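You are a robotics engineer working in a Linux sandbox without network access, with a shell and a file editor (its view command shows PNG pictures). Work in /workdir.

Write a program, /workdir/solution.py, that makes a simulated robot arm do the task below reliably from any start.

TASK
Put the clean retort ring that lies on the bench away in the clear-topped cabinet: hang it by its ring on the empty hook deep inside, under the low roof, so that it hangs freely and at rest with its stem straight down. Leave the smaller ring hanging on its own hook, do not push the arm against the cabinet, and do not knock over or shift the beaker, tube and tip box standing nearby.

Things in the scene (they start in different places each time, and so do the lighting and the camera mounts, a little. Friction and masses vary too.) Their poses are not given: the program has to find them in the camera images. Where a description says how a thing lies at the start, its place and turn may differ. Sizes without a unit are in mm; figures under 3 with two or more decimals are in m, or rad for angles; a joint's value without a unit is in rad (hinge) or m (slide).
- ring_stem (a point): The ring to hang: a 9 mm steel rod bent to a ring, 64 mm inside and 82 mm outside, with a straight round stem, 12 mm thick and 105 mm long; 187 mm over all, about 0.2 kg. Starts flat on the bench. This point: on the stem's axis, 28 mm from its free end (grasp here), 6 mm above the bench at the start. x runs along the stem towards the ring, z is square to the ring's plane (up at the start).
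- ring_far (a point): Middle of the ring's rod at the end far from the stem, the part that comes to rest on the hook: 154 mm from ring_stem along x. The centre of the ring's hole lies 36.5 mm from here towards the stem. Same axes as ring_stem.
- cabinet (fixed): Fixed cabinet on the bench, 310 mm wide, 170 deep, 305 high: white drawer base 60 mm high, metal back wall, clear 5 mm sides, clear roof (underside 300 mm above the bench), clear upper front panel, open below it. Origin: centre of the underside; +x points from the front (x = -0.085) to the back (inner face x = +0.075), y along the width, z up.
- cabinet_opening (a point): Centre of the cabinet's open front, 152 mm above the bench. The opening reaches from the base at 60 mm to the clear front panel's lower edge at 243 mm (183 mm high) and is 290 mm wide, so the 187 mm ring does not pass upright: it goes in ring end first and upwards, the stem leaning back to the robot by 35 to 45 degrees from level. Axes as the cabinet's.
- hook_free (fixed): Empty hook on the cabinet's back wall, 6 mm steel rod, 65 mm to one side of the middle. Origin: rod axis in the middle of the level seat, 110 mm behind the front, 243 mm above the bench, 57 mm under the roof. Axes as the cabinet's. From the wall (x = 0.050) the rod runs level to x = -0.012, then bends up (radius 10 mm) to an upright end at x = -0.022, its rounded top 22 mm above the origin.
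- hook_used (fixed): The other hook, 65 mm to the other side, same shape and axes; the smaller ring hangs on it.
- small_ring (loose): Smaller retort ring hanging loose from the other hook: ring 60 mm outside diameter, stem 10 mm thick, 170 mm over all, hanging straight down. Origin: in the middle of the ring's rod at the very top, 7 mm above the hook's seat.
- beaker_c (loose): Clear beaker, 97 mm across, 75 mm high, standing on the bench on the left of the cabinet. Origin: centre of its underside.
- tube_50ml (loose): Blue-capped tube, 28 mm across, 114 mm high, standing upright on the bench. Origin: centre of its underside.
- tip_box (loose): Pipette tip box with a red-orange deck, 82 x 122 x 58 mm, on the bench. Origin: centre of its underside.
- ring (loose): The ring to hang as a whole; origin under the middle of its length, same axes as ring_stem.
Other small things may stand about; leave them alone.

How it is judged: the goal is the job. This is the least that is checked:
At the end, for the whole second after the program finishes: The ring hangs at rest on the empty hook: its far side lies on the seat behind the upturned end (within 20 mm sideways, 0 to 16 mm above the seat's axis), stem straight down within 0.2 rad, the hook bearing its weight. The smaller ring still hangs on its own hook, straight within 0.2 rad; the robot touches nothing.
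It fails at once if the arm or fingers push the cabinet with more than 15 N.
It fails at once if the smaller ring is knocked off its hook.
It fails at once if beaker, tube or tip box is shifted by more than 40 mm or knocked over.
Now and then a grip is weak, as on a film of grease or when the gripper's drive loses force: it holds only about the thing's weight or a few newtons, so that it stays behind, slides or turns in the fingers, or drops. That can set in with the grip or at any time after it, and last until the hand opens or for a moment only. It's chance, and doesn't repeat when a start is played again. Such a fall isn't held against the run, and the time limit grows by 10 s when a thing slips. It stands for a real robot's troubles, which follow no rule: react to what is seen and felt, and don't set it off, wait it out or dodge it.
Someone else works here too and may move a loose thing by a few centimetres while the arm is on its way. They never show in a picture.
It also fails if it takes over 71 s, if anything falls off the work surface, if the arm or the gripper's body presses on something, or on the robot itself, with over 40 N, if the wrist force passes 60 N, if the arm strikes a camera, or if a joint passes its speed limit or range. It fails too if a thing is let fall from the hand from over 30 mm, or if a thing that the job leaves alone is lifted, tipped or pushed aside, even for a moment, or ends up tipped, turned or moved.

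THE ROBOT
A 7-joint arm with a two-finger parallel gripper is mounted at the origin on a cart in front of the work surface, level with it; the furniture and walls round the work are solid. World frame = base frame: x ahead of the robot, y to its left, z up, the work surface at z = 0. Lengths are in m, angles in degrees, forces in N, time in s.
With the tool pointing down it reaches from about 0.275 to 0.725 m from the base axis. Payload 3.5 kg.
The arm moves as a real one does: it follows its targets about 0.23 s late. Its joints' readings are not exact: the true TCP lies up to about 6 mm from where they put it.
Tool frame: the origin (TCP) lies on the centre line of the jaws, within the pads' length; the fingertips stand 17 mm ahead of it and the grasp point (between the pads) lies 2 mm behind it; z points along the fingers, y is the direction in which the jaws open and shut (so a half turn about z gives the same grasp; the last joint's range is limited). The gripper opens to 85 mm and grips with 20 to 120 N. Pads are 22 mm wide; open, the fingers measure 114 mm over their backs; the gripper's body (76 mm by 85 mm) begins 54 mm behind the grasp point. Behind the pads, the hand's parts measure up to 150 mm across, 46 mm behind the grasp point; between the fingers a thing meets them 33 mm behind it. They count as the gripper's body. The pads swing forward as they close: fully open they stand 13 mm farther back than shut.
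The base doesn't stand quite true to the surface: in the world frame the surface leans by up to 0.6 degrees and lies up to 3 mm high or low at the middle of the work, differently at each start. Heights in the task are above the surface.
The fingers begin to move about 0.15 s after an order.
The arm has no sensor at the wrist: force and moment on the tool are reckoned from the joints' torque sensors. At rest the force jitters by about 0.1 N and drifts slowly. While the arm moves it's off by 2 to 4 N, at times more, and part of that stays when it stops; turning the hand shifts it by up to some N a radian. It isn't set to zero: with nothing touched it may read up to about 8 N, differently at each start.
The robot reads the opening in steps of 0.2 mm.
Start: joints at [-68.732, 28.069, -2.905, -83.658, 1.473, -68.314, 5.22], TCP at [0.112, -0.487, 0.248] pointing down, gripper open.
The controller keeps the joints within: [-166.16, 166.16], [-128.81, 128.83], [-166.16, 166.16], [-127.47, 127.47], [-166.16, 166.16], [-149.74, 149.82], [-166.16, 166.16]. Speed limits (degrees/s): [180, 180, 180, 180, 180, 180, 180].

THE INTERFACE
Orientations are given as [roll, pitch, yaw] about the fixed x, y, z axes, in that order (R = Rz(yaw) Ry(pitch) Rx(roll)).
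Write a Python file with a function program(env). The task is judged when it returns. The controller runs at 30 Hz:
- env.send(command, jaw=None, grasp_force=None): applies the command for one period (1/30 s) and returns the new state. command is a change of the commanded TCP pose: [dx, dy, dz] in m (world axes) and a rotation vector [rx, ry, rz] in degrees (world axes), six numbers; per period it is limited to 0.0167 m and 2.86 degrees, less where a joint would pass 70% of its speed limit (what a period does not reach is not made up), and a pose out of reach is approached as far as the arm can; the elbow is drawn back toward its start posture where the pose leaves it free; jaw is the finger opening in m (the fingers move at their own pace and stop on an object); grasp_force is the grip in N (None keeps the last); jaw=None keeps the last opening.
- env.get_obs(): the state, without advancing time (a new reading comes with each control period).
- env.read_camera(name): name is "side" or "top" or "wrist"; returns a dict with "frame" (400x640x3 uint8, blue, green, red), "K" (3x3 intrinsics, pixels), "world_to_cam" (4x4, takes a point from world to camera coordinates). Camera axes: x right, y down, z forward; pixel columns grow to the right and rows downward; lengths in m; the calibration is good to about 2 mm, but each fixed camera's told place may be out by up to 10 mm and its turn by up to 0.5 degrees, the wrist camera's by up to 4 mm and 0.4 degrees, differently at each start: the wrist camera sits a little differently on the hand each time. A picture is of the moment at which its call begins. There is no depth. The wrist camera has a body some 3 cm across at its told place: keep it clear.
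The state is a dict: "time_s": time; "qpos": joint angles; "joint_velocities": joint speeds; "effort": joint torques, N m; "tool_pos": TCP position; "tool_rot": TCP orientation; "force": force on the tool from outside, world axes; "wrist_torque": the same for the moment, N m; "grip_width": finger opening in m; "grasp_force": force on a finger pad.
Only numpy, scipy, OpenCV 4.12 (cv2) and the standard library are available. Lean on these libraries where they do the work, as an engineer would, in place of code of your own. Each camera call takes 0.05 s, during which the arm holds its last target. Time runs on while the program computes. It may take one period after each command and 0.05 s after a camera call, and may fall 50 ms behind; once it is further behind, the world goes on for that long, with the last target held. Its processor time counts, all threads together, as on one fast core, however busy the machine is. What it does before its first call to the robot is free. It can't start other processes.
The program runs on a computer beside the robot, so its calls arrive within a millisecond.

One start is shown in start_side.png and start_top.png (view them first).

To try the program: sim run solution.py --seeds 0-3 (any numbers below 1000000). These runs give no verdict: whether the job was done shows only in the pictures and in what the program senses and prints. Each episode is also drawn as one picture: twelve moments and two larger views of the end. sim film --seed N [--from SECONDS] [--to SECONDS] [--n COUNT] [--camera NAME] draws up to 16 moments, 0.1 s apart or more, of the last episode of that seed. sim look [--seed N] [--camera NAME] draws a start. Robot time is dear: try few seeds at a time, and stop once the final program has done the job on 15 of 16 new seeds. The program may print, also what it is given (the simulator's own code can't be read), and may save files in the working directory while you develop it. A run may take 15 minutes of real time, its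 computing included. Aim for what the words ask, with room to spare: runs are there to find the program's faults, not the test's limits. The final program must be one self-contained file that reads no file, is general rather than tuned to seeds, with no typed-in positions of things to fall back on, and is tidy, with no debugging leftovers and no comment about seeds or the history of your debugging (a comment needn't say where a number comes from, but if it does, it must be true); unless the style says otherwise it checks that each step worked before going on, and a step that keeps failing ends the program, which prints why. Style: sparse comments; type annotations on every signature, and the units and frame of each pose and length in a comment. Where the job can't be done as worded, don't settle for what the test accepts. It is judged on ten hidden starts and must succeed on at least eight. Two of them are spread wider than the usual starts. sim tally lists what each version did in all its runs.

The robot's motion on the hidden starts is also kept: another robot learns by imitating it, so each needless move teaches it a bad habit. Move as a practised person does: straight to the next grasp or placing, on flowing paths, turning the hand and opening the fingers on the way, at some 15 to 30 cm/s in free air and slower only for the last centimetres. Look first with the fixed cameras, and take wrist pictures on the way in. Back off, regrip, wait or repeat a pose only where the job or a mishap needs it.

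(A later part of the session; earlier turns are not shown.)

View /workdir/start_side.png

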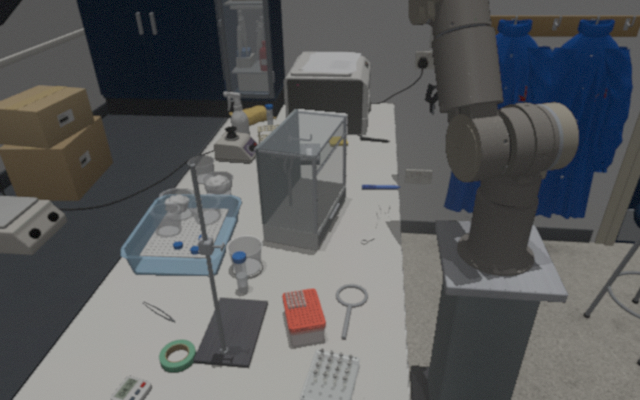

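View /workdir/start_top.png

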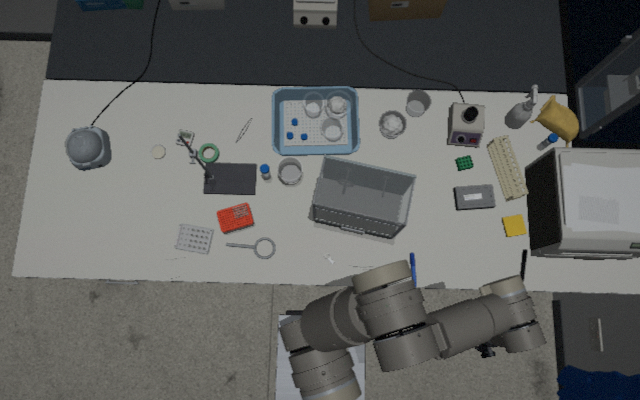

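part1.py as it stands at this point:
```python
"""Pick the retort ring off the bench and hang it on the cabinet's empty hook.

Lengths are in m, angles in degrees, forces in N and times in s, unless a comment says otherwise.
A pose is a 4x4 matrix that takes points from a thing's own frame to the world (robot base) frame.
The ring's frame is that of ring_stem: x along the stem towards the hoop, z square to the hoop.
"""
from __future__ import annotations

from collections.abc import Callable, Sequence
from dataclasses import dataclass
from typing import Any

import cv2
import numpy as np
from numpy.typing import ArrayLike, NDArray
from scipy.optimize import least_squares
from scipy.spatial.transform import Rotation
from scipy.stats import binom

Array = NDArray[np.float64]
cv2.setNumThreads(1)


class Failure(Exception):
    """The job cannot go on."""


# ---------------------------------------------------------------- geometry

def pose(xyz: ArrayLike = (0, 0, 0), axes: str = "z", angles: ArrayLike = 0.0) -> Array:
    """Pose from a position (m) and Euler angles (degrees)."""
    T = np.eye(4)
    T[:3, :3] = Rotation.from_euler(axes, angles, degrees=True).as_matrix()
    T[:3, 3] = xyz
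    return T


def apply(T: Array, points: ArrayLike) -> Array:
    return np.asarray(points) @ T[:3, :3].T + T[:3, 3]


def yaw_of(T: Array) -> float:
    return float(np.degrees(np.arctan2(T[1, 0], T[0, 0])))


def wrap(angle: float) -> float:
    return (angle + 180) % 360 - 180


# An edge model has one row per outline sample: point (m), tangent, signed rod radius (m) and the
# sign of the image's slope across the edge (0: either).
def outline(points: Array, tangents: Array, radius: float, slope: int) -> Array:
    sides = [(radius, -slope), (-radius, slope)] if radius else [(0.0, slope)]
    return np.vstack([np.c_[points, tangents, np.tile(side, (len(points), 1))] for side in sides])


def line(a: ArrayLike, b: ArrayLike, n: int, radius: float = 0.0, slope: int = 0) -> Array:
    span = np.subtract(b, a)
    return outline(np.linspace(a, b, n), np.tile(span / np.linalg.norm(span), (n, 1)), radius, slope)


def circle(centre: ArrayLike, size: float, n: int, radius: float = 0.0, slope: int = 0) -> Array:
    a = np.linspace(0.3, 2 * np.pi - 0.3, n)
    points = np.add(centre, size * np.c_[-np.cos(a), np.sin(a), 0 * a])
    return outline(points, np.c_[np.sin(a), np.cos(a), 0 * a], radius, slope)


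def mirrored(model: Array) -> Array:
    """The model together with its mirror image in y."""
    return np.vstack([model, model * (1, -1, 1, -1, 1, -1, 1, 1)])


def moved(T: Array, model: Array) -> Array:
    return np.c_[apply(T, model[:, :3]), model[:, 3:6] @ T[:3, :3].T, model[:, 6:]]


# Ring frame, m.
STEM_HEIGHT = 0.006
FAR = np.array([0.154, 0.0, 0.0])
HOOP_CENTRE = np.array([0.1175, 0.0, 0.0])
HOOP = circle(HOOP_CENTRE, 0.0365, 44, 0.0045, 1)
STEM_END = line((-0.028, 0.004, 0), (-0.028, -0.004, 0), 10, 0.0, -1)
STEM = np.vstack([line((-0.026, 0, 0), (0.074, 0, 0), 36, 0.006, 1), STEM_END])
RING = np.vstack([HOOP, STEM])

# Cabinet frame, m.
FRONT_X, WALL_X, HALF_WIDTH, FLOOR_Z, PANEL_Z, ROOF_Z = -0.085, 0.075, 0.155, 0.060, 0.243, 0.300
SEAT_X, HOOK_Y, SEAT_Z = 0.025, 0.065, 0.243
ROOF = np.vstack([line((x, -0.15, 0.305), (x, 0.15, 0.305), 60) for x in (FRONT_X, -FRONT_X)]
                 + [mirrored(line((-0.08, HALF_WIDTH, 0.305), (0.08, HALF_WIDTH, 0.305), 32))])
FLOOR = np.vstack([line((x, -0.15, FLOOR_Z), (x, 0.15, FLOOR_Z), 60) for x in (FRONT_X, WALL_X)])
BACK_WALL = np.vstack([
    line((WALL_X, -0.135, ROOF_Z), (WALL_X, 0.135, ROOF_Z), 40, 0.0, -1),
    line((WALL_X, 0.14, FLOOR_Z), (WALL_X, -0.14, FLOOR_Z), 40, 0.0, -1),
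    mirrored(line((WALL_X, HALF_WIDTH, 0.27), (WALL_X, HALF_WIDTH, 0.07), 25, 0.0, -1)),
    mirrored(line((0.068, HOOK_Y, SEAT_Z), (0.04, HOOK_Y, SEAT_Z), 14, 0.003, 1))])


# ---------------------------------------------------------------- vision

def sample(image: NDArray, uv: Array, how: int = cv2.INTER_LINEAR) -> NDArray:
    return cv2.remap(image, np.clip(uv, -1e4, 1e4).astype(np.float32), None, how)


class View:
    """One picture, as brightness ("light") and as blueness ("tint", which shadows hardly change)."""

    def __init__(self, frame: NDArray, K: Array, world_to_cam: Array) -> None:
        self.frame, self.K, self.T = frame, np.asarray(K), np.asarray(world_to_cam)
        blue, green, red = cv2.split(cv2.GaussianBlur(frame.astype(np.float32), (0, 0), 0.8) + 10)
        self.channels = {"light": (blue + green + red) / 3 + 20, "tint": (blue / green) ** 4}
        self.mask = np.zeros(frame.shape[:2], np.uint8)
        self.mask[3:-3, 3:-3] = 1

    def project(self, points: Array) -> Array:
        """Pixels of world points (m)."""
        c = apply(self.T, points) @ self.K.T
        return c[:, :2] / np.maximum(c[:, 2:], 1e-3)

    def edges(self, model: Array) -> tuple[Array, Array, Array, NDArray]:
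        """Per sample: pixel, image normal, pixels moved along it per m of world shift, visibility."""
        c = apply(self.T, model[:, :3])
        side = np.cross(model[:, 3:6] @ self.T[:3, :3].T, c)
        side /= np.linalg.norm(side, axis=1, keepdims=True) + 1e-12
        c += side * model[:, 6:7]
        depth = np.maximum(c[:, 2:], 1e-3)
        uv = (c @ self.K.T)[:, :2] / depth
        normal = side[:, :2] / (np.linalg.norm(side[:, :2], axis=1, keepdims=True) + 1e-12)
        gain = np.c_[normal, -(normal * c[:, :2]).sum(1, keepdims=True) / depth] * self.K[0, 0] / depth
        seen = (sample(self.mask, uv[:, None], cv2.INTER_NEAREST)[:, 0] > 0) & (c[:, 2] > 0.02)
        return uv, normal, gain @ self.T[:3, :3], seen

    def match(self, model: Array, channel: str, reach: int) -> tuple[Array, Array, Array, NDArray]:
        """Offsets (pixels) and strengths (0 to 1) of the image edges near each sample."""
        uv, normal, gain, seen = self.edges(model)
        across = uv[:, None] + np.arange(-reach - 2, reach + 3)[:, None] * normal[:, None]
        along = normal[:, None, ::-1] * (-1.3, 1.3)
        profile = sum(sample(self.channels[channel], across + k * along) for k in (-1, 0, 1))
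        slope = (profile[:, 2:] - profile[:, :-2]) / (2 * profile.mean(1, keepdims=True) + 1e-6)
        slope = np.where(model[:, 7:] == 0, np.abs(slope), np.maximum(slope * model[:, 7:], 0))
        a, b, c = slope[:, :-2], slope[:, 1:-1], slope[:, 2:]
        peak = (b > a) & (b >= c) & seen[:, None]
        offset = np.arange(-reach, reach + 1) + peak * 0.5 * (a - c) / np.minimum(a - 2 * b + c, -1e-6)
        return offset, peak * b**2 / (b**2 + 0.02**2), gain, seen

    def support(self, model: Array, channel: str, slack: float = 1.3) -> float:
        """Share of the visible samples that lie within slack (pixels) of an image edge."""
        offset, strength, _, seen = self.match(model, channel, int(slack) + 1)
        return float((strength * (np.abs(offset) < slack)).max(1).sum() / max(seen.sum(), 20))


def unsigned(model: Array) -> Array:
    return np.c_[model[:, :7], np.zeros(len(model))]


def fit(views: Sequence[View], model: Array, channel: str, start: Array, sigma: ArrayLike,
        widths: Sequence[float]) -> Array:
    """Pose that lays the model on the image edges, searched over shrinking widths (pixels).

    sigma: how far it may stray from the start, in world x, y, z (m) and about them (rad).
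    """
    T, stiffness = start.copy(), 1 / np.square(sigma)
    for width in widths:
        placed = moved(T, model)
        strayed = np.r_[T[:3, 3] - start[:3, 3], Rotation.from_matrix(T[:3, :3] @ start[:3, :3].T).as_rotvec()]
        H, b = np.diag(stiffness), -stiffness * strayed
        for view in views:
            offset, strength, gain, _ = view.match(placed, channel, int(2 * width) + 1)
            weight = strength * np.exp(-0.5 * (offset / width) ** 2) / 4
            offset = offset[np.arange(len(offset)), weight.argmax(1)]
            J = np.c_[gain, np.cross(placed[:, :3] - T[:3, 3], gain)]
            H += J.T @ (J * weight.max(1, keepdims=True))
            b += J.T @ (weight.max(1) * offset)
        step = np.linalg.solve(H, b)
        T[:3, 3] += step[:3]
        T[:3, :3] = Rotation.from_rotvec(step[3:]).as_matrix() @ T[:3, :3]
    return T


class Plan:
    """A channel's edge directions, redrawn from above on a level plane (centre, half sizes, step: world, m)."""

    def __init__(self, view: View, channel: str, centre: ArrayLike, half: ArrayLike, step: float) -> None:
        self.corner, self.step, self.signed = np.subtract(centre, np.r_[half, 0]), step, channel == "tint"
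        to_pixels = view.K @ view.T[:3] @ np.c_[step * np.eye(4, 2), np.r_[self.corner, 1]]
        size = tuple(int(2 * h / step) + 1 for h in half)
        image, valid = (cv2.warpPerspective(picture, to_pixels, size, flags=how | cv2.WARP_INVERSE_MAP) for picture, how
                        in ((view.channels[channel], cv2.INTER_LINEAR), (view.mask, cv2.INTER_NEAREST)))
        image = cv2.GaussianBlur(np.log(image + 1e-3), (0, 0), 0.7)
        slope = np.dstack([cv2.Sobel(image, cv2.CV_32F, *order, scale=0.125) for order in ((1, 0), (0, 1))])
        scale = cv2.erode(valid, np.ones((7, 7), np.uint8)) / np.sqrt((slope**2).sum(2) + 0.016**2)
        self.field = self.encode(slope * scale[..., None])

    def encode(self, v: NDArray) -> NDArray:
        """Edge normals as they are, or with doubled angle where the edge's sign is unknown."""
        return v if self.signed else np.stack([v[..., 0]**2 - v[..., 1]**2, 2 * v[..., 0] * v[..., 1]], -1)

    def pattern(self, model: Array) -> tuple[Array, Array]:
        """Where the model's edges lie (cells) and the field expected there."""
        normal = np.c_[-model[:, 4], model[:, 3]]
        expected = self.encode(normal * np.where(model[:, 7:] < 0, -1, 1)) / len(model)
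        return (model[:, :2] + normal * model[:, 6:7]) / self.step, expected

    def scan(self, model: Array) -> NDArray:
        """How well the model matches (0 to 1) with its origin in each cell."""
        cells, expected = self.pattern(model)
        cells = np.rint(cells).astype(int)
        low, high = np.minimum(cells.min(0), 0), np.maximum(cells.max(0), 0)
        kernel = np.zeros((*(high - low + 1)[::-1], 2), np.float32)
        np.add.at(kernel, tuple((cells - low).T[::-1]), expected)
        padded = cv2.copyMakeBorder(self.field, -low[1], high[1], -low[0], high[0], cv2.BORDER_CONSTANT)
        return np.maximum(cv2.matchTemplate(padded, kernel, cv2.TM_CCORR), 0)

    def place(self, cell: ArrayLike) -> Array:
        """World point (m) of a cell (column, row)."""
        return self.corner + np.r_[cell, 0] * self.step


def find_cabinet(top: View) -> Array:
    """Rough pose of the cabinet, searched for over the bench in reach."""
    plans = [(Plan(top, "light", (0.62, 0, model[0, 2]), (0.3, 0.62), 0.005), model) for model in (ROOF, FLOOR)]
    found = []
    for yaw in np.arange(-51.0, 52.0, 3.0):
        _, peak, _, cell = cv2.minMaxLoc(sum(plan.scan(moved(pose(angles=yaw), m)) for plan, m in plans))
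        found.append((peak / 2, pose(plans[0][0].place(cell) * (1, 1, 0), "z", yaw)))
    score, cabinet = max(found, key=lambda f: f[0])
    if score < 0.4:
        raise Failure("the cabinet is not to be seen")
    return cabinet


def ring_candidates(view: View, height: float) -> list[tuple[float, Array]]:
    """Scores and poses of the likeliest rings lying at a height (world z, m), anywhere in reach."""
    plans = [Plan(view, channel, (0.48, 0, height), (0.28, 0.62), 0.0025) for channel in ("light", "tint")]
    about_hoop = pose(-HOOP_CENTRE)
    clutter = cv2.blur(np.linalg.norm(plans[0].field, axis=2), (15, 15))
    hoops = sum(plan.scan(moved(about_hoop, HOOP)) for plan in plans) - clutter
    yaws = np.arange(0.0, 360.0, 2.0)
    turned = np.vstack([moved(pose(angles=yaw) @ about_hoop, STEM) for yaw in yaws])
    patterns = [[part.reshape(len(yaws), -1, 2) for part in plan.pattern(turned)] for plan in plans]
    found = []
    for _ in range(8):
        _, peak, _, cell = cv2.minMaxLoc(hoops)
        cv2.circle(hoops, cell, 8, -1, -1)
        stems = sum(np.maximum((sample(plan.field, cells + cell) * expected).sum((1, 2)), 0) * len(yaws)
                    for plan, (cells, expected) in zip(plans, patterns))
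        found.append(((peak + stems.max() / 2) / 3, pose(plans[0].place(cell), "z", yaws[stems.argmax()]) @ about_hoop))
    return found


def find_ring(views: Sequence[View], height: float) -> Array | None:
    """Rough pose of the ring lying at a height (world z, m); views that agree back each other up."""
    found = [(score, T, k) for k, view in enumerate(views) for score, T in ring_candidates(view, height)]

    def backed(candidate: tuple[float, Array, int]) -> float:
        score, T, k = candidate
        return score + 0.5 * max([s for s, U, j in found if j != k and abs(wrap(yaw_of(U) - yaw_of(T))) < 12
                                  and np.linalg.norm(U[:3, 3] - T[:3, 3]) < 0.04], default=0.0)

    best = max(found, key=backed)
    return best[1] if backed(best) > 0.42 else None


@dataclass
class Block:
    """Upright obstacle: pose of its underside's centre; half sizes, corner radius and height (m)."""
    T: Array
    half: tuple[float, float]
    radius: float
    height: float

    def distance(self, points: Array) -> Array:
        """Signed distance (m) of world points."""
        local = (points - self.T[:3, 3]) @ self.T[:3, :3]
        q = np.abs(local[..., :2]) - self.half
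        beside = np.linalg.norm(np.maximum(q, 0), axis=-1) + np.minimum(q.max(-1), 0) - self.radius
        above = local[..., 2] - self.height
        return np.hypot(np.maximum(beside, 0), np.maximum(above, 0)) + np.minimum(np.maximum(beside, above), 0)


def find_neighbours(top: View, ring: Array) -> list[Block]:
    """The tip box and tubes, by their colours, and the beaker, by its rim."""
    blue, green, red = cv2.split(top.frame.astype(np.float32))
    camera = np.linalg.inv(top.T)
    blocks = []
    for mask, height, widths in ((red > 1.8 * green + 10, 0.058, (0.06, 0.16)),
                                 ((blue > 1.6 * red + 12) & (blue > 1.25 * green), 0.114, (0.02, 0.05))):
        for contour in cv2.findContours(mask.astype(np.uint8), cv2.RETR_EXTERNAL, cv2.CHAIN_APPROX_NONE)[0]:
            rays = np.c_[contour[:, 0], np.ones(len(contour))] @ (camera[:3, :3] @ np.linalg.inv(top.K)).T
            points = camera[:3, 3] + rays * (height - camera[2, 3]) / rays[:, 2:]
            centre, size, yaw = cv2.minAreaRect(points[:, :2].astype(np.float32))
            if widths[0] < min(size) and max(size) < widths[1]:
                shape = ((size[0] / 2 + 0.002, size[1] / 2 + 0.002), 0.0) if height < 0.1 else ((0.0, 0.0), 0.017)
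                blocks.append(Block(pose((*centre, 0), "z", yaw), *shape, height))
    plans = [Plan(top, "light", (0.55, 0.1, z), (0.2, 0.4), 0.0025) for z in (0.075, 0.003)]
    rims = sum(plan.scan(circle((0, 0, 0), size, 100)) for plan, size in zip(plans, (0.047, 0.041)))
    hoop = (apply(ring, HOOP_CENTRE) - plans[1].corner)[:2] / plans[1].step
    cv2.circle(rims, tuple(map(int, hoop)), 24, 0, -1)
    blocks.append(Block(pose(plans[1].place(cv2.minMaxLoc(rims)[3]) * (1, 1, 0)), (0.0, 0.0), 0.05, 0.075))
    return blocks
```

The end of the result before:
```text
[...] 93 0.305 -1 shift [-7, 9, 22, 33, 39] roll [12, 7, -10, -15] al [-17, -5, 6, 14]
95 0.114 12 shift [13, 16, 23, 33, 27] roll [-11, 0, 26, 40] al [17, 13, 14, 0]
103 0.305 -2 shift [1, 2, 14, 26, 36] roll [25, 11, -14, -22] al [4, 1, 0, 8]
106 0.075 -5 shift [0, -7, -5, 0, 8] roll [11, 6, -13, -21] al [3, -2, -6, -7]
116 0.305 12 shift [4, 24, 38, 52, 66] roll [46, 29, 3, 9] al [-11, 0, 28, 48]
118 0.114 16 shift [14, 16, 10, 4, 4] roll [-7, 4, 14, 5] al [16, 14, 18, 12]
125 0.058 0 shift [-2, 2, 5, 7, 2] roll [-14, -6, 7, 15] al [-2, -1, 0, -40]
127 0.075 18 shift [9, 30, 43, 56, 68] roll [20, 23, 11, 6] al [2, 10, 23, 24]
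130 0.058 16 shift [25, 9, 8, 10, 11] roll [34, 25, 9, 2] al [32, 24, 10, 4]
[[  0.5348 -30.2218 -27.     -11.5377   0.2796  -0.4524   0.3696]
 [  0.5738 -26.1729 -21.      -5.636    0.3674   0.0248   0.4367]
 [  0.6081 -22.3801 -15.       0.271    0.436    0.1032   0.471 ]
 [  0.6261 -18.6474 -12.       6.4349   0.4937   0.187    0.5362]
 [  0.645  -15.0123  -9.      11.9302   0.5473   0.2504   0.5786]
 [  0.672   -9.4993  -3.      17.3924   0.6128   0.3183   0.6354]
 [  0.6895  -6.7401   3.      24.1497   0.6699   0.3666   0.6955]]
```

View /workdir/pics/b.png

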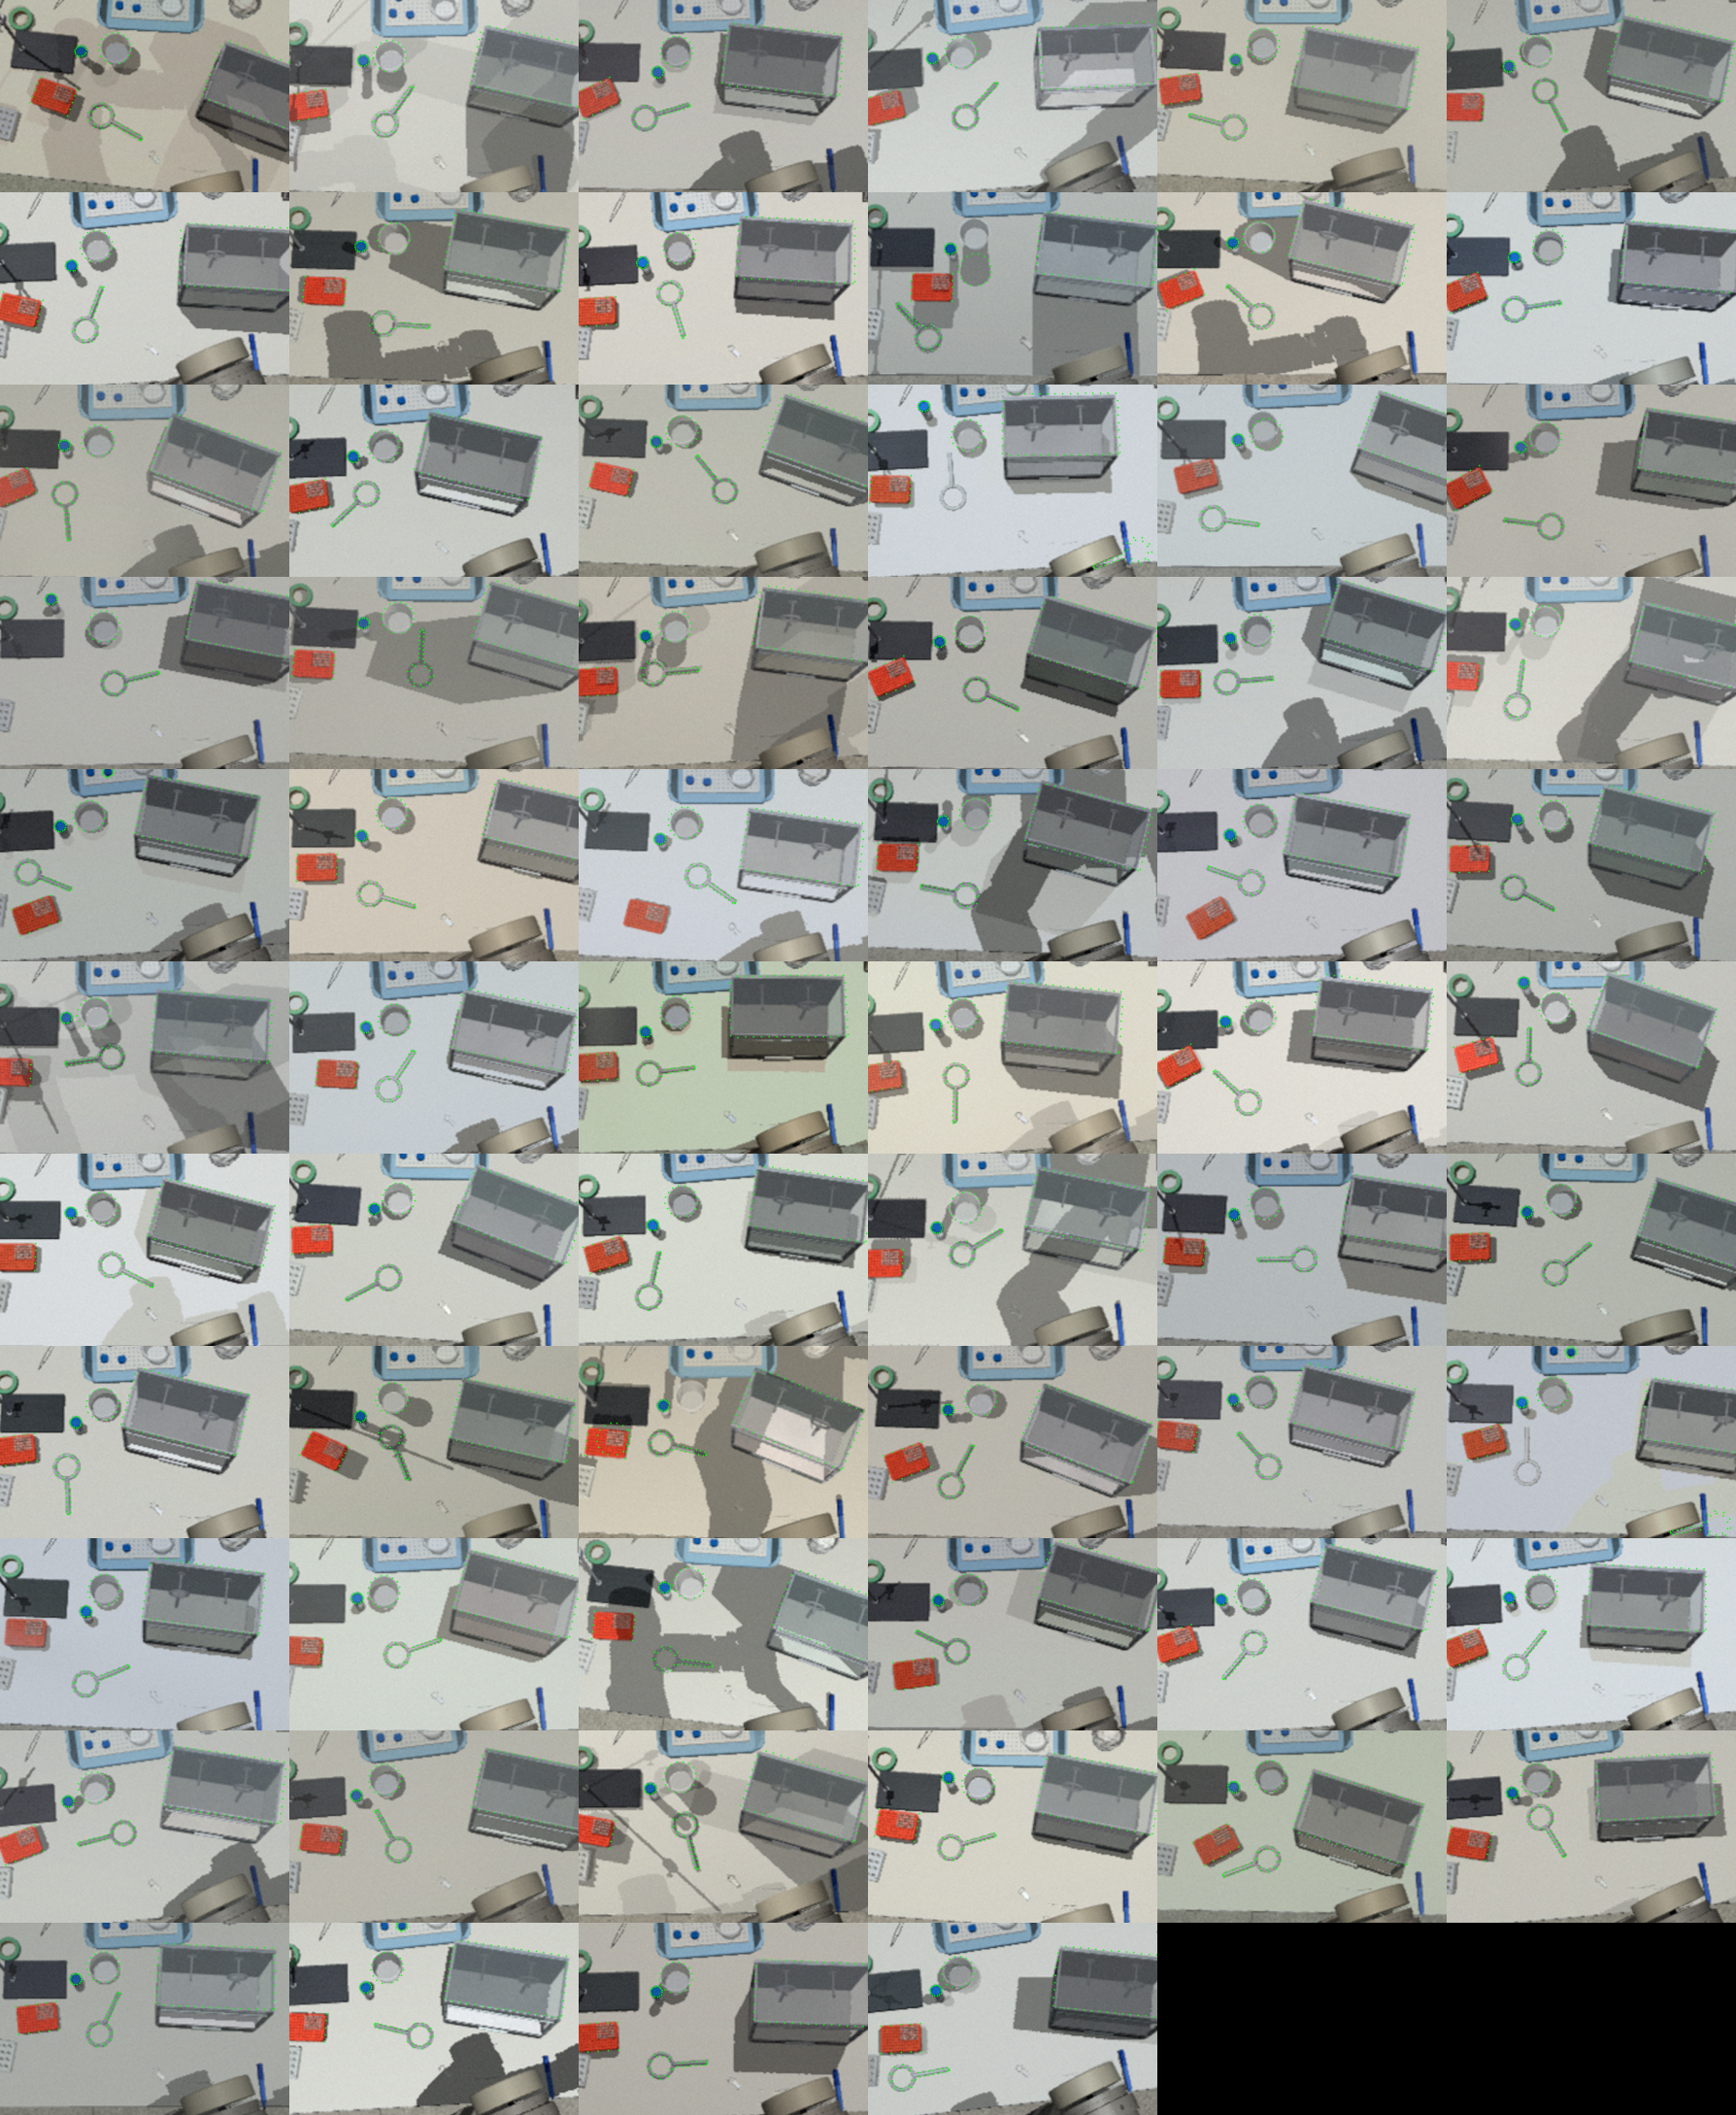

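```bash
cd /workdir; cat > lagfit.py <<'E'
import pickle,numpy as np
from scipy.optimize import least_squares
np.set_printoptions(precision=4,suppress=True,linewidth=170)
for n in range(0,8,2):
    log,pics=pickle.load(open(f'd/look{n}.pkl','rb'))
    T=np.array([l[0]['time_s'] for l in log]);P=np.array([l[0]['tool_pos'] for l in log]);C=np.array([l[1] for l in log]);F=np.array([l[0]['force'] for l in log])
    def res(x):
        st=np.tile(C[0],(3,1));out=[];last=C[0];t0=T[0]-1/30
        for t,c in zip(T,C):
            for u,dt in ((last,t-t0-1/30),(c,1/30)):
                k=int(round(dt*300))
                for _ in range(k):
                    st+=(np.vstack([u,st[:-1]])-st)/300/x[:3,None]
            last=c;t0=t;out.append(st[-1].copy())
        e=np.array(out)-P;return (e-e[-1])[20:].ravel()
    s=least_squares(res,[.06,.08,.1]);print(s.x,s.x.sum(),s.fun.std(),np.abs(s.fun).max(),np.unique(np.diff(T).round(3)))
print(F[::6].round(1).T)
E
python3 lagfit.py
```

```text
[0.0811 0.0811 0.0811] 0.24339079551335074 0.0011394297315275674 0.0033698584114482677 [0.033 0.083]
[0.0811 0.0811 0.0811] 0.243306982785795 0.0011428355535543673 0.0033729730258656443 [0.033 0.083]
[0.0812 0.0812 0.0812] 0.24345955986299295 0.0011396470922546622 0.0033713646454588686 [0.033 0.083]
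[0.0811 0.0811 0.0811] 0.24319848399785493 0.0011529987633587245 0.003473758059897608 [0.033 0.083]
[[ 4.4  3.7  3.2  2.9  1.3  1.8  0.6 -0.3  0.5 -0.6 -0.9 -1.3 -1.5 -1.  -1.3  0.3 -1.4 -0.1 -2.  -0.1 -1.  -1.1 -1.  -0.4 -0.9 -0.2 -0.7]
 [-1.3 -1.2 -2.1 -2.1 -0.9 -1.6 -2.1 -2.6 -3.2 -3.6 -4.7 -4.7 -4.9 -6.4 -6.5 -6.2 -7.5 -7.8 -7.7 -7.  -7.4 -8.  -8.  -9.2 -9.6 -9.4 -9.5]
 [ 0.3  0.  -0.2 -0.4 -0.3  0.2 -1.1 -1.  -2.4 -2.9 -3.3 -2.6 -4.4 -3.  -1.7 -2.7 -2.5 -1.3 -0.1 -0.6  0.3  0.   0.6  1.1  1.3  1.6  2.3]]
/workdir/lagfit.py:13: RuntimeWarning: overflow encountered in divide
  st+=(np.vstack([u,st[:-1]])-st)/300/x[:3,None]
/workdir/lagfit.py:15: RuntimeWarning: invalid value encountered in subtract
  e=np.array(out)-P;return (e-e[-1])[20:].ravel()
/workdir/lagfit.py:13: RuntimeWarning: overflow encountered in add
  st+=(np.vstack([u,st[:-1]])-st)/300/x[:3,None]
```

```bash
cd /workdir; cat > part2.py <<'E'


def pad_outline(opening: float) -> Array:
    """Silhouette of the two pads' tips as the wrist camera sees it (tool frame, m)."""
    inner, tip = opening / 2, TIP_Z - pad_setback(opening)
    corners = np.array([(0.011, inner + 0.0075, tip - 0.008), (0.011, inner + 0.0075, tip), (0.011, inner, tip),
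                        (-0.011, inner, tip), (-0.011, inner, tip - 0.016)])
    return mirrored(np.vstack([line(0.88 * a + 0.12 * b, 0.12 * a + 0.88 * b, 10, 0.0, -1)
                               for a, b in zip(corners, corners[1:])]))


def free_hook(views: Sequence[View], cabinet: Array) -> float:
    """Sideways place (cabinet y, m) of the hook on which the smaller ring does not hang."""
    def evidence(y: float) -> float:
        starts = [cabinet @ pose((SEAT_X + dx, y, SEAT_Z + 0.007), "y", -90) for dx in (-0.008, 0.004, 0.016)]
        fits = [fit(views[:1], SMALL_RING, "light", T, (0.005, 0.005, 0.002, 0.02, 0.02, 0.2), (3, 2, 1.5)) for T in starts]
        return max(np.mean([view.support(moved(T, SMALL_RING), "light", 2) for view in views]) for T in fits)

    left, right = evidence(HOOK_Y), evidence(-HOOK_Y)
    print("hook evidence", left, right)  #DBG
    if abs(left - right) < 0.08:
        raise Failure("cannot tell which hook is empty")
    return -HOOK_Y if left > right else HOOK_Y


def track_ring(view: View, ring: Array) -> Array | None:
    """Pose of the lying ring from a wrist picture, allowing for its having been moved a few cm."""
    if view.edges(moved(ring, RING))[3].sum() < 30:
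        return None
    plans = [Plan(view, channel, apply(ring, FAR / 3), (0.16, 0.16), 0.0025) for channel in ("light", "tint")]
    corner = ((ring[:3, 3] - plans[0].corner)[:2] / plans[0].step - 20).astype(int)
    window = np.s_[corner[1]:corner[1] + 41, corner[0]:corner[0] + 41]
    found = []
    for yaw in yaw_of(ring) + np.arange(-24.0, 25.0, 4.0):
        model = moved(pose(angles=yaw), RING)
        _, peak, _, cell = cv2.minMaxLoc((0.6 * plans[0].scan(model) + plans[1].scan(model))[window])
        found.append((peak, pose(plans[0].place(corner + cell), "z", yaw)))
    rough = max(found, key=lambda f: f[0])[1]
    hoop_seen = view.edges(moved(rough, HOOP))[3].mean()
    sigma = (0.01, 0.01, 0.006 if hoop_seen > 0.6 else 0.0002, 0.001, 0.001, 0.1)
    for channel, model, needed in (("tint", RING, 0.5), ("light", unsigned(RING), 0.6)):
        T = fit([view], model, channel, rough, sigma, (4, 3, 2, 1.5, 1))
        print("  track", channel, T[:3, 3].round(4), round(yaw_of(T), 1), round(view.support(moved(T, model), channel, 2), 2), round(hoop_seen, 2), view.edges(moved(T, STEM))[3].mean().round(2), view.edges(moved(T, STEM_END))[3].mean())  #DBG
        if view.support(moved(T, model), channel, 2) > needed:
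            if hoop_seen > 0.3 or view.edges(moved(T, STEM_END))[3].all():
                return T
    return None


# ---------------------------------------------------------------- the hand and its paths
# A hand state is (x, y, z, heading, tilt): the TCP (world, m), the direction of the tool's x axis
# (the camera's side) about world z, not wrapped, and how far the fingers tilt that way (degrees).

PERIOD = 1 / 30
TIP_Z = 0.017  # fingertips when shut, tool frame
SHOULDER = np.array([0.0, 0.0, 0.345])  # world
WRIST = np.array([0.0, 0.0, -0.344])  # tool frame
REACH = (0.355, 0.70)  # shoulder to wrist, with the elbow short of its limits
FREE_SPEED, TURN_SPEED = 0.28, 72.0  # m/s, degrees/s


def pad_setback(opening: float) -> float:
    """How far (m) the pads stand behind their shut place."""
    return 0.057 - float(np.sqrt(0.057**2 - (opening / 2 - 0.006) ** 2))


def hand_spheres(opening: float) -> Array:
    """The hand, wrist and camera as spheres: centre (tool frame) and radius, m."""
    h = opening / 2
    half = [(x, h + 0.003, 0.010, 0.007) for x in (-0.006, 0.006)]
    half += [(0, h + 0.005, -0.012, 0.012), (0, h + 0.018, -0.037, 0.015), (0, 0.044, -0.058, 0.016), (0, 0.054, -0.081, 0.015)]
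    half += [(x, 0.021, z, 0.024) for x in (-0.017, 0.017) for z in (-0.075, -0.103, -0.13)]
    axis = [(0, 0, z, 0.042) for z in (-0.17, -0.21, -0.25, -0.29)] + [(*WRIST, 0.07), (0.077, 0.0155, -0.126, 0.024)]
    return np.vstack([half, np.multiply(half, (1, -1, 1, 1)), axis])


def ring_spheres(T: Array) -> Array:
    """The ring at a pose as spheres: centre and radius, m."""
    centres = np.vstack([circle(HOOP_CENTRE, 0.0365, 10)[:, :3], np.linspace((-0.022, 0, 0), (0.07, 0, 0), 5)])
    return np.c_[apply(T, centres), np.full(len(centres), 0.008)]


def turns(states: Array) -> Rotation:
    return Rotation.from_euler("xyz", np.stack([0 * states[..., 4] + 180, -states[..., 4], states[..., 3]], -1), degrees=True)


def tool_pose(state: Array) -> Array:
    return pose(state[:3], "xyz", (180, -state[4], state[3]))


def carried(states: Array, points: Array) -> Array:
    """World places (m) of tool-frame points, per state."""
    return states[:, None, :3] + points @ turns(states).as_matrix().transpose(0, 2, 1)


def clearance(states: Array, spheres: Array, blocks: Sequence[Block]) -> Array:
    """Gap (m) between each sphere and the nearest block, per state."""
    centres = carried(states, spheres[:, :3])
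    return np.min([block.distance(centres) for block in blocks], axis=0) - spheres[:, 3]


def stretch(states: Array) -> Array:
    """Distance (m) from shoulder to wrist, per state."""
    return np.linalg.norm(carried(states, WRIST[None])[:, 0] - SHOULDER, axis=1)


def shifted(state: Array, by: ArrayLike) -> Array:
    """The state moved by a world vector (m)."""
    return state + np.r_[by, 0, 0]


def bezier(controls: ArrayLike, n: int) -> Array:
    degree = len(controls) - 1
    return binom.pmf(np.arange(degree + 1), degree, np.linspace(0, 1, n)[:, None]) @ np.asarray(controls)


ROUTE_BASIS = bezier(np.eye(6), 22)
ROUTE_SCALE = np.array([1, 1, 1, 0.003, 0.003])  # m per unit of the state


def route(start: Array, leave: ArrayLike, arrive: ArrayLike, goal: Array, spheres: Array,
          blocks: Sequence[Block], floor: float = 0.09) -> Array:
    """Short smooth path of states that keeps clear of the blocks, above a floor (world z, m) and in reach.

    leave, arrive: its first and last directions (world, m).
    """
    ends = np.array([start, shifted(start, leave), shifted(goal, np.negative(arrive)), goal])

    def controls(x: Array) -> Array:
        return np.vstack([ends[:2], x.reshape(2, 5) / ROUTE_SCALE, ends[2:]])

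    def cost(x: Array) -> Array:
        path = ROUTE_BASIS @ controls(x)
        centres = carried(path, np.vstack([spheres[:, :3], WRIST]))
        reach = np.linalg.norm(centres[:, -1] - SHOULDER, axis=1)
        gap = np.min([block.distance(centres[:, :-1]) for block in blocks], axis=0) - spheres[:, 3]
        faults = [0.04 - gap.min(1), 0.3 * (floor - centres[..., 2].min(1)), REACH[0] + 0.015 - reach, reach - REACH[1]]
        return np.r_[(np.diff(path, axis=0) * ROUTE_SCALE).ravel(), 6 * np.maximum(faults, 0).ravel()]

    guess = np.linspace(ends[1], ends[2], 4)[1:3] * ROUTE_SCALE
    return bezier(controls(least_squares(cost, guess.ravel(), x_scale=0.05, max_nfev=12, ftol=0.01).x), 60)


def paced(path: ArrayLike, speed: ArrayLike = FREE_SPEED) -> Array:
    """States with the speed allowed at each (m/s) as a sixth column."""
    return np.c_[path, np.broadcast_to(speed, len(path))]


class Arm:
    """Streams hand states to the controller and makes up what the arm falls short by."""

    LAG = 0.08  # s, each of three first-order stages

    def __init__(self, env: Any) -> None:
        self.env, self.obs = env, env.get_obs()
        _, pitch, yaw = self.obs["tool_rot"]
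        self.state = np.r_[self.obs["tool_pos"], yaw, -pitch]
        self.extra = np.zeros(6)  # corrections sent so far: world, m and degrees
        self.stages = np.tile(np.r_[self.state, self.extra], (3, 1))
        self.jaw, self.grip = 0.085, 100.0
        self.velocity = np.zeros(5)

    @property
    def time(self) -> float:
        return self.obs["time_s"]

    @property
    def tool(self) -> Array:
        return pose(self.obs["tool_pos"], "xyz", self.obs["tool_rot"])

    @property
    def reached(self) -> Array:
        """The state the lagging arm has got to."""
        return self.stages[-1, :5].copy()

    def step(self, state: Array, correct: bool = True) -> None:
        tool = self.tool
        short = np.r_[self.reached[:3] - tool[:3, 3],
                      (turns(self.reached) * Rotation.from_matrix(tool[:3, :3].T)).as_rotvec(degrees=True)]
        limit = np.repeat([0.001, 0.2], 3)
        fix = np.clip(0.1 * (short - self.extra + self.stages[-1, 5:]), -limit, limit) * correct
        move = np.r_[state[:3] - self.state[:3], (turns(state) * turns(self.state).inv()).as_rotvec(degrees=True)]
        held, before = np.r_[self.state, self.extra], self.time
        self.obs = self.env.send(move + fix, jaw=self.jaw, grasp_force=self.grip)
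        self.velocity = (state - self.state) / PERIOD
        self.state, self.extra = state.copy(), self.extra + fix
        for target, span in ((held, self.time - before - PERIOD), (np.r_[self.state, self.extra], PERIOD)):
            for _ in range(min(round(span * 300), 300)):
                self.stages += (np.vstack([target, self.stages[:-1]]) - self.stages) / (300 * self.LAG)

    def wait(self, span: float, correct: bool = True) -> None:
        for _ in range(round(span / PERIOD)):
            self.step(self.state, correct)

    def follow(self, path: Array, watch: Callable[[int], bool] | None = None, stop: bool = True,
               bend: Callable[[int], Array] | None = None, correct: bool = True) -> bool:
        """Run along a paced path. False if watch, given the path's current row, broke it off.

        bend gives the offset (a state) wanted at a row, for a goal that has changed on the way.
        """
        moves = np.diff(path[:, :5], axis=0)
        lengths = np.linalg.norm(moves[:, :3], axis=1)
        spans = np.hypot(lengths / path[1:, 5], 0.9 * np.hypot(moves[:, 3], moves[:, 4]) / TURN_SPEED)
        clock = np.r_[0, np.cumsum(np.maximum(spans, 1e-6))]
        ramp = 0.35  # s from rest to full pace
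        first = np.linalg.norm(moves[0] * ROUTE_SCALE) / clock[1]
        pace = min(1.0, np.linalg.norm(self.velocity * ROUTE_SCALE) / (first + 1e-9))
        now, offset = 0.0, self.state - path[0, :5]
        while now < clock[-1]:
            pace = min(1.0, pace + PERIOD / ramp, np.sqrt(2 * (clock[-1] - now) / ramp) + 0.05 if stop else 1.0)
            now = min(now + pace * PERIOD, clock[-1])
            row = int(np.searchsorted(clock, now))
            limit = np.array([0.004, 0.004, 0.004, 1.0, 1.0])
            offset = offset + np.clip(0.25 * ((bend(row) if bend else 0) - offset), -limit, limit)
            self.step(np.array([np.interp(now, clock, column) for column in path[:, :5].T]) + offset, correct)
            if watch and watch(row):
                return False
        return True

    def feel(self, direction: ArrayLike, depth: float, speed: float, force: float) -> Array | None:
        """Creep along a direction (state per m) until something pushes up by a force; the state at the touch."""
        start, forces = self.state.copy(), []
        for travel in np.arange(0, depth + 0.25 * speed, speed * PERIOD):
            self.step(start + np.multiply(direction, travel), correct=False)
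            forces.append(self.obs["force"][2])
            if len(forces) > 2 and forces[-1] - np.median(forces[-14:-2]) > force:
                return self.reached
        return None
E
cat > part3.py <<'E'


LOOK_JAW, PICK_JAW = 0.05, 0.034
LEAN = 15.0
UP = np.array([0, 0, 1.0])
ROBOT = [Block(pose(), (0.0, 0.0), 0.1, 0.3)]

def grasp_state(ring, lean=LEAN, along=0.0):
    p = apply(ring, (along, 0, 0))
    az = np.degrees(np.arctan2(p[1], p[0]))
    heading = az - wrap(az - yaw_of(ring) - 180)
    s = np.r_[p, heading, lean]
    depth = TIP_Z - (STEM_HEIGHT - 0.001 - 0.011 * np.sin(np.radians(lean))) / np.cos(np.radians(lean))
    s[:3] -= tool_pose(s)[:3, 2] * depth
    return s

class Job:
    def __init__(self, env):
        self.env = env; self.arm = Arm(env); self.mount = np.eye(4)
    def fixed(self, name):
        s = self.env.read_camera(name); return View(s["frame"], s["K"], s["world_to_cam"])
    def shoot(self):
        o = self.env.get_obs()
        return self.env.read_camera("wrist"), pose(o["tool_pos"], "xyz", o["tool_rot"]), o["grip_width"]
    def wrist(self, shot=None):
        s, tool, opening = shot or self.shoot()
        v = View(s["frame"], s["K"], s["world_to_cam"] @ tool @ self.mount @ np.linalg.inv(tool))
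        h = opening / 2
        finger = np.array([(.013, h - .001, .019), (.013, h + .01, .019), (-.012, h - .001, .019), (-.012, h - .001, -.025), (.016, h + .018, 0), (.018, h + .04, -.037), (.018, .08, -.08), (0, h, -.06)])
        link = np.array([(.022, h - .004, -.022), (.022, h + .02, -.022), (.022, 0, -.075), (.022, .06, -.075)])
        for part in (finger, link, finger * (1, -1, 1), link * (1, -1, 1)):
            cv2.fillConvexPoly(v.mask, cv2.convexHull(v.project(apply(tool, part)).astype(np.int32)), 0)
        return v
    def run(self):
        arm = self.arm
        top, side = self.fixed("top"), self.fixed("side")
        cab = find_cabinet(top); ring = find_ring([top, side], STEM_HEIGHT)
        blocks = ROBOT + [Block(cab, (.085, .155), 0, .305)] + find_neighbours(top, ring)
        arm.jaw = LOOK_JAW
        look = np.r_[apply(cab, (-0.15, 0, 0.42)), yaw_of(cab), 38]
        across = cab[:3, 1] * 0.07
        hand = hand_spheres(LOOK_JAW)
        grasp = grasp_state(ring); hover = shifted(grasp, UP * 0.10)
        leg1 = route(arm.state, (0, 0, 0), across, look, hand, blocks)
        leg2 = route(look, across, -0.04 * UP, hover, hand, blocks)
        shots = []
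        def watch(row):
            y = apply(np.linalg.inv(cab), arm.reached[:3])[1]
            if len(shots) < 3 and y > (-0.05, -0.005, 0.04)[len(shots)]:
                shots.append(self.shoot())
            if len(shots) == 3 and self.cab is None:
                s, tool, w = shots[1]
                v = View(np.mean([k[0]["frame"] for k in shots], 0), s["K"], s["world_to_cam"] @ tool)
                self.mount = fit([v], pad_outline(w), "light", np.eye(4), [.004] * 3 + [1e-4] * 3, (10, 8, 6, 4, 3, 2, 1.5, 1, 1))
                views = [self.wrist(k) for k in shots]
                c = fit(views[1:2], BACK_WALL, "light", cab, (.02, .02, .01, .01, .01, .05), (16, 12, 10, 8, 6, 4, 3))
                self.cab = fit(views, BACK_WALL, "light", c, (.02, .02, .01, .01, .01, .05), (2, 1.5, 1))
                self.hook = free_hook(views[1:], self.cab)
                print("mount", self.mount[:3, 3], "cab", self.cab[:3, 3], yaw_of(self.cab), self.hook, [v.support(moved(self.cab, BACK_WALL), "light") for v in views])
            if self.cab is not None and arm.time > self.next and np.linalg.norm(arm.reached[:3] - grasp[:3]) < 0.35 and arm.reached[2] > 0.045:
                print(round(arm.time,2), arm.reached.round(3))
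                T = track_ring(self.wrist(), self.ring); self.next = arm.time + 0.4
                if T is not None: self.ring = T
                if arm.reached[2] < 0.2: arm.jaw = PICK_JAW
            return False
        self.cab = None; self.ring = ring; self.next = 0
        down = np.linspace(hover, shifted(grasp, UP * 0.008), 20)
        path = np.vstack([paced(leg1), paced(leg2[1:]), paced(down[1:], np.linspace(.2, .04, 19))])
        def bend(row):
            d = grasp_state(self.ring) - grasp; d[3] = wrap(d[3]); return d * (row > 75)
        arm.follow(path, watch, bend=bend)
        print("above", arm.time, arm.state, arm.obs["qpos"])
        touch = arm.feel((0, 0, -1, 0, 0), 0.016, 0.015, 3.0)
        print("touch", touch - grasp_state(self.ring), arm.time)
        s = shifted(touch, UP * (0.001 + pad_setback(PICK_JAW)))
        arm.step(s, False); arm.wait(0.1, False); arm.jaw = 0.0; arm.wait(0.55, False)
        print("grip", arm.obs["grip_width"], arm.obs["grasp_force"], arm.obs["force"])
        held = np.linalg.inv(tool_pose(grasp_state(self.ring))) @ self.ring
        self.shoot()
        cab = self.cab
        def at(x, z, pitch):
            s = np.r_[0, 0, 0, yaw_of(cab) - 180, LEAN - pitch]
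            s[:3] = apply(cab, (x, self.hook, z)) - apply(tool_pose(s) @ held, FAR)
            return s
        lift = np.linspace(arm.state, shifted(arm.state, UP * 0.05), 8)
        entry = at(-0.125, 0.205, 25)
        carry = route(lift[-1], 0.04 * UP, cab[:3, 0] * 0.03, entry, np.vstack([hand_spheres(0.012), ring_spheres(held)]), blocks)
        ins = bezier([entry, at(-.06, .205, 26), at(-.06, .25, 36), at(-.04, .287, 38), at(0.0, .283, 38), at(.02, .281, 38)], 40)
        def watch2(row):
            if arm.time > self.next: self.shoot(); self.next = arm.time + 0.6
            return False
        arm.follow(np.vstack([paced(lift, .12), paced(carry[1:]), paced(ins[1:], .08)]), watch2)
        self.fixed("side"); self.shoot()
        arm.follow(paced(np.linspace(arm.state, at(.02, .261, 42), 10), .05))
        t = arm.feel((0, 0, -1, 0, 0), 0.022, 0.015, 2.5)
        print("seat", arm.time, None if t is None else t - at(.02, .2505, 42), arm.obs["qpos"])
        dz = (t - at(.02, .2505, 42))[2] + 0.001
        arm.step(at(.02, .2505 + dz, 42), False)
        self.fixed("side"); self.shoot()
        arm.follow(paced(np.array([at(.02, .2505 + dz, p) for p in np.linspace(42, 55, 14)]), .05), correct=False)
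        arm.wait(0.4)
        print("release", arm.time, arm.obs["qpos"], arm.obs["force"])
        self.fixed("side"); self.shoot()
        arm.jaw = 0.04
        for i in range(150):
            arm.step(arm.state); self.fixed("side") if i % 2 else self.shoot()

def program(env):
    Job(env).run()
E
cat > rec.py <<'E'


_program = program
def program(env):
    import pickle, os, time
    np.set_printoptions(precision=4, suppress=True, linewidth=200)
    log, pics = [], []
    class Rec:
        def get_obs(s): return env.get_obs()
        def send(s, c, jaw=None, grasp_force=None):
            o = env.send(c, jaw=jaw, grasp_force=grasp_force); log.append((o, np.array(c), jaw)); return o
        def read_camera(s, n):
            o = env.get_obs(); c = env.read_camera(n); pics.append((n, o, c)); return c
    try:
        _program(Rec())
    finally:
        n = len([f for f in os.listdir('runs') if f.endswith('pkl')])
        pickle.dump((log, pics), open(f'runs/{n}.pkl', 'wb')); print('saved', n)
E
python3 - <<'E'
s=open('part1.py').read()
s=s.replace("\n# Cabinet frame, m.","""# The smaller ring, from the top of its hoop, x up.
SMALL_RING = np.vstack([circle((-0.026, 0, 0), 0.026, 24, 0.004), line((-0.065, 0, 0), (-0.16, 0, 0), 16, 0.005)])

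# Cabinet frame, m.""")
open('part1.py','w').write(s)
E
mkdir -p runs; cat part1.py part2.py part3.py rec.py > dev.py; sim run dev.py --seeds 0
```

```text
seed 0: stopped at 29.87 s: the program stopped with an error, or used up its computing time (29.87 s, 0.38 s of it while the program computed)
  peaks (forces smoothed over 0.04 s; joint_speed as a share of its limit): {'wrist_N': 21.0, 'joint_speed': 0.43}
  printed:
    Traceback (most recent call last):
      File "/workdir/dev.py", line 657, in program
        pickle.dump((log, pics), open(f'runs/{n}.pkl', 'wb')); print('saved', n)
        ~~~~~~~~~~~^^^^^^^^^^^^^^^^^^^^^^^^^^^^^^^^^^^^^^^^^^
    OSError: [Errno 27] File too large
    hook evidence 0.5771312893848086 0.03350307814086376
    mount [-0.0034 -0.     -0.0024] cab [ 0.5822 -0.2434  0.008 ] -20.281093364337366 -0.065 [0.7900712778761466, 0.8009384891292071, 0.7464163480937414]
    3.76 [  0.489  -0.007   0.287 -25.11   27.496]
    4.17 [  0.511   0.074   0.228 -26.924  22.862]
    4.59 [  0.532   0.154   0.17  -28.81   18.041]
      track tint [0.5461 0.2009 0.006 ] 150.1 0.85 0.17 1.0 1.0
    5.01 [  0.542   0.2     0.102 -29.848  15.158]
      track tint [0.5689 0.1862 0.006 ] 150.1 0.49 0.22 0.93 1.0
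      track light [0.5691 0.1857 0.006 ] 149.5 0.48 0.22 0.93 1.0
    5.42 [  0.543   0.203   0.056 -29.86   15.002]
      track tint [0.5526 0.1951 0.006 ] 150.0 0.69 0.01 0.65 1.0
    above 5.8417 [  0.549    0.1973   0.0283 -30.0197  15.    ] [  28.3148   46.7825    5.4454 -100.4409  -35.5384  -30.5567   92.4459]
    touch [-0.0003  0.0002  0.0023  0.0074  0.    ] 6.475
    grip 0.00747 98.24133038520813 [-5.3682  4.3738 -5.982 ]
    seat 15.9417 [ 0.     -0.0001 -0.0087  0.      0.    ] [ -18.8787   28.7817  -11.0936 -107.3204   26.7526  -19.1409  149.5361]
    release 17.275 [ -53.5297   22.9133   30.3118 -126.641    41.0174    8.6066  128.2407] [ 5.4493 -9.8557 -3.6877]
seed 0 drawn, picture: /workdir/pics/film_12_0.png
1 run
```

View /workdir/pics/film_12_0.png

```bash
cd /workdir; ls -la runs; sim film --seed 0 --from 5.5 --to 10 --n 16 --camera wrist; sim film --seed 0 --from 12 --to 19.5 --n 16 --camera side; sim tally | tail -3
```

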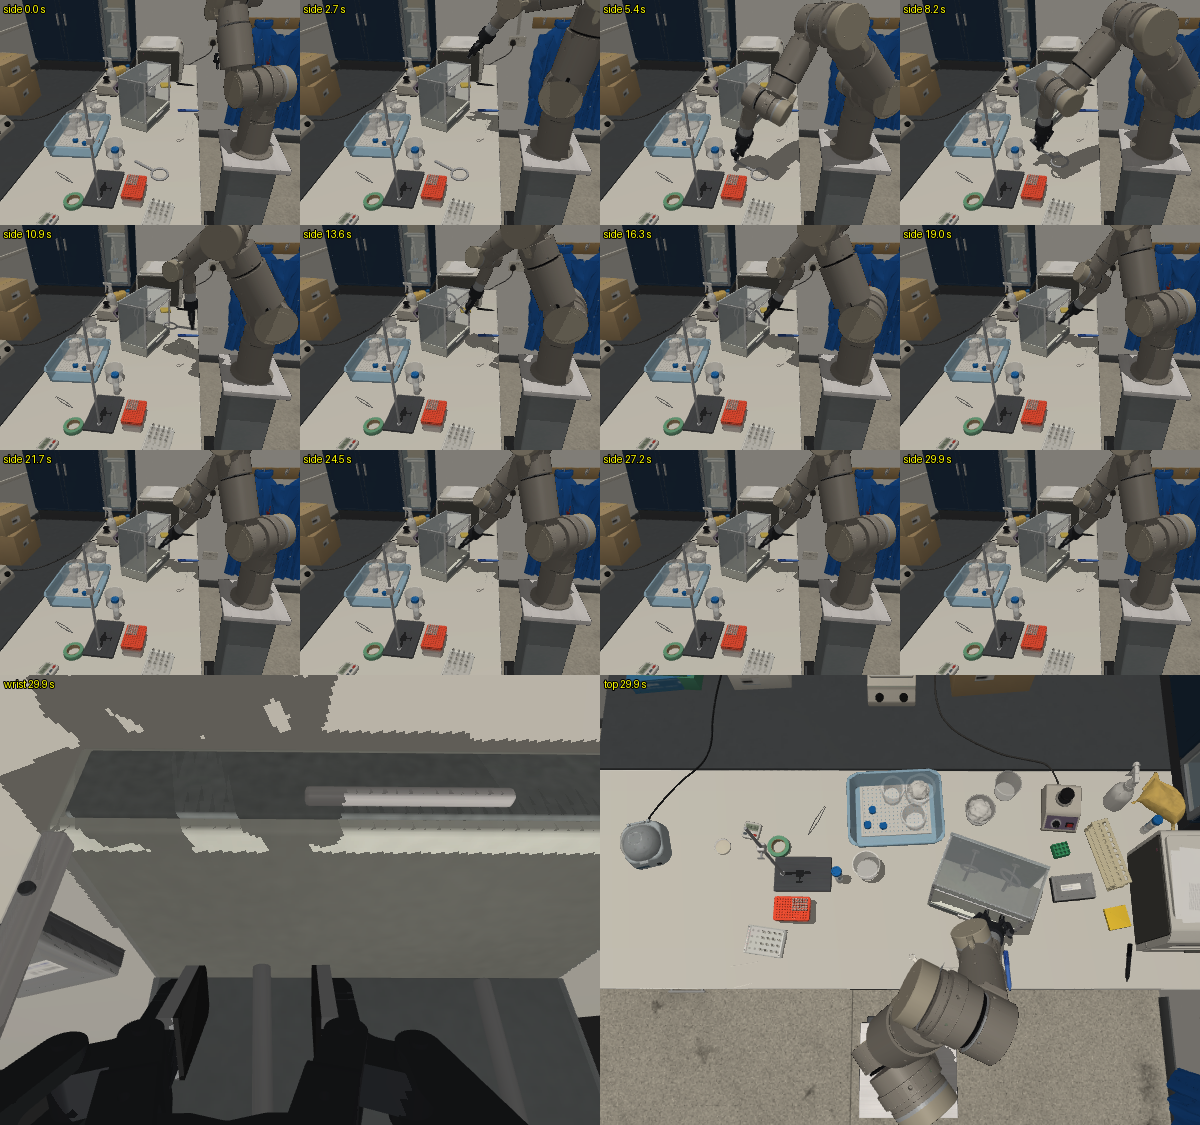

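```text
total 65544
drwxr-xr-x 2 agent agent     4096 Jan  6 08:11 .
drwxr-xr-x 5 agent agent     4096 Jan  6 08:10 ..
-rw-r--r-- 1 agent agent 67108864 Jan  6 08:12 0.pkl
picture: /workdir/pics/part_0_0.png
picture: /workdir/pics/part_1_0.png
version 4, probe3.py: 8 runs, on seeds 2,4,8,11,14-15,20,23; peak wrist force 1 N, highest fall 0 mm, largest shift of a thing to be left alone 0 mm
version 5, dev.py: 1 runs, on seeds 0; peak wrist force 21 N, highest fall 1 mm, largest shift of a thing to be left alone 0 mm
The program as it stands hasn't run.
```

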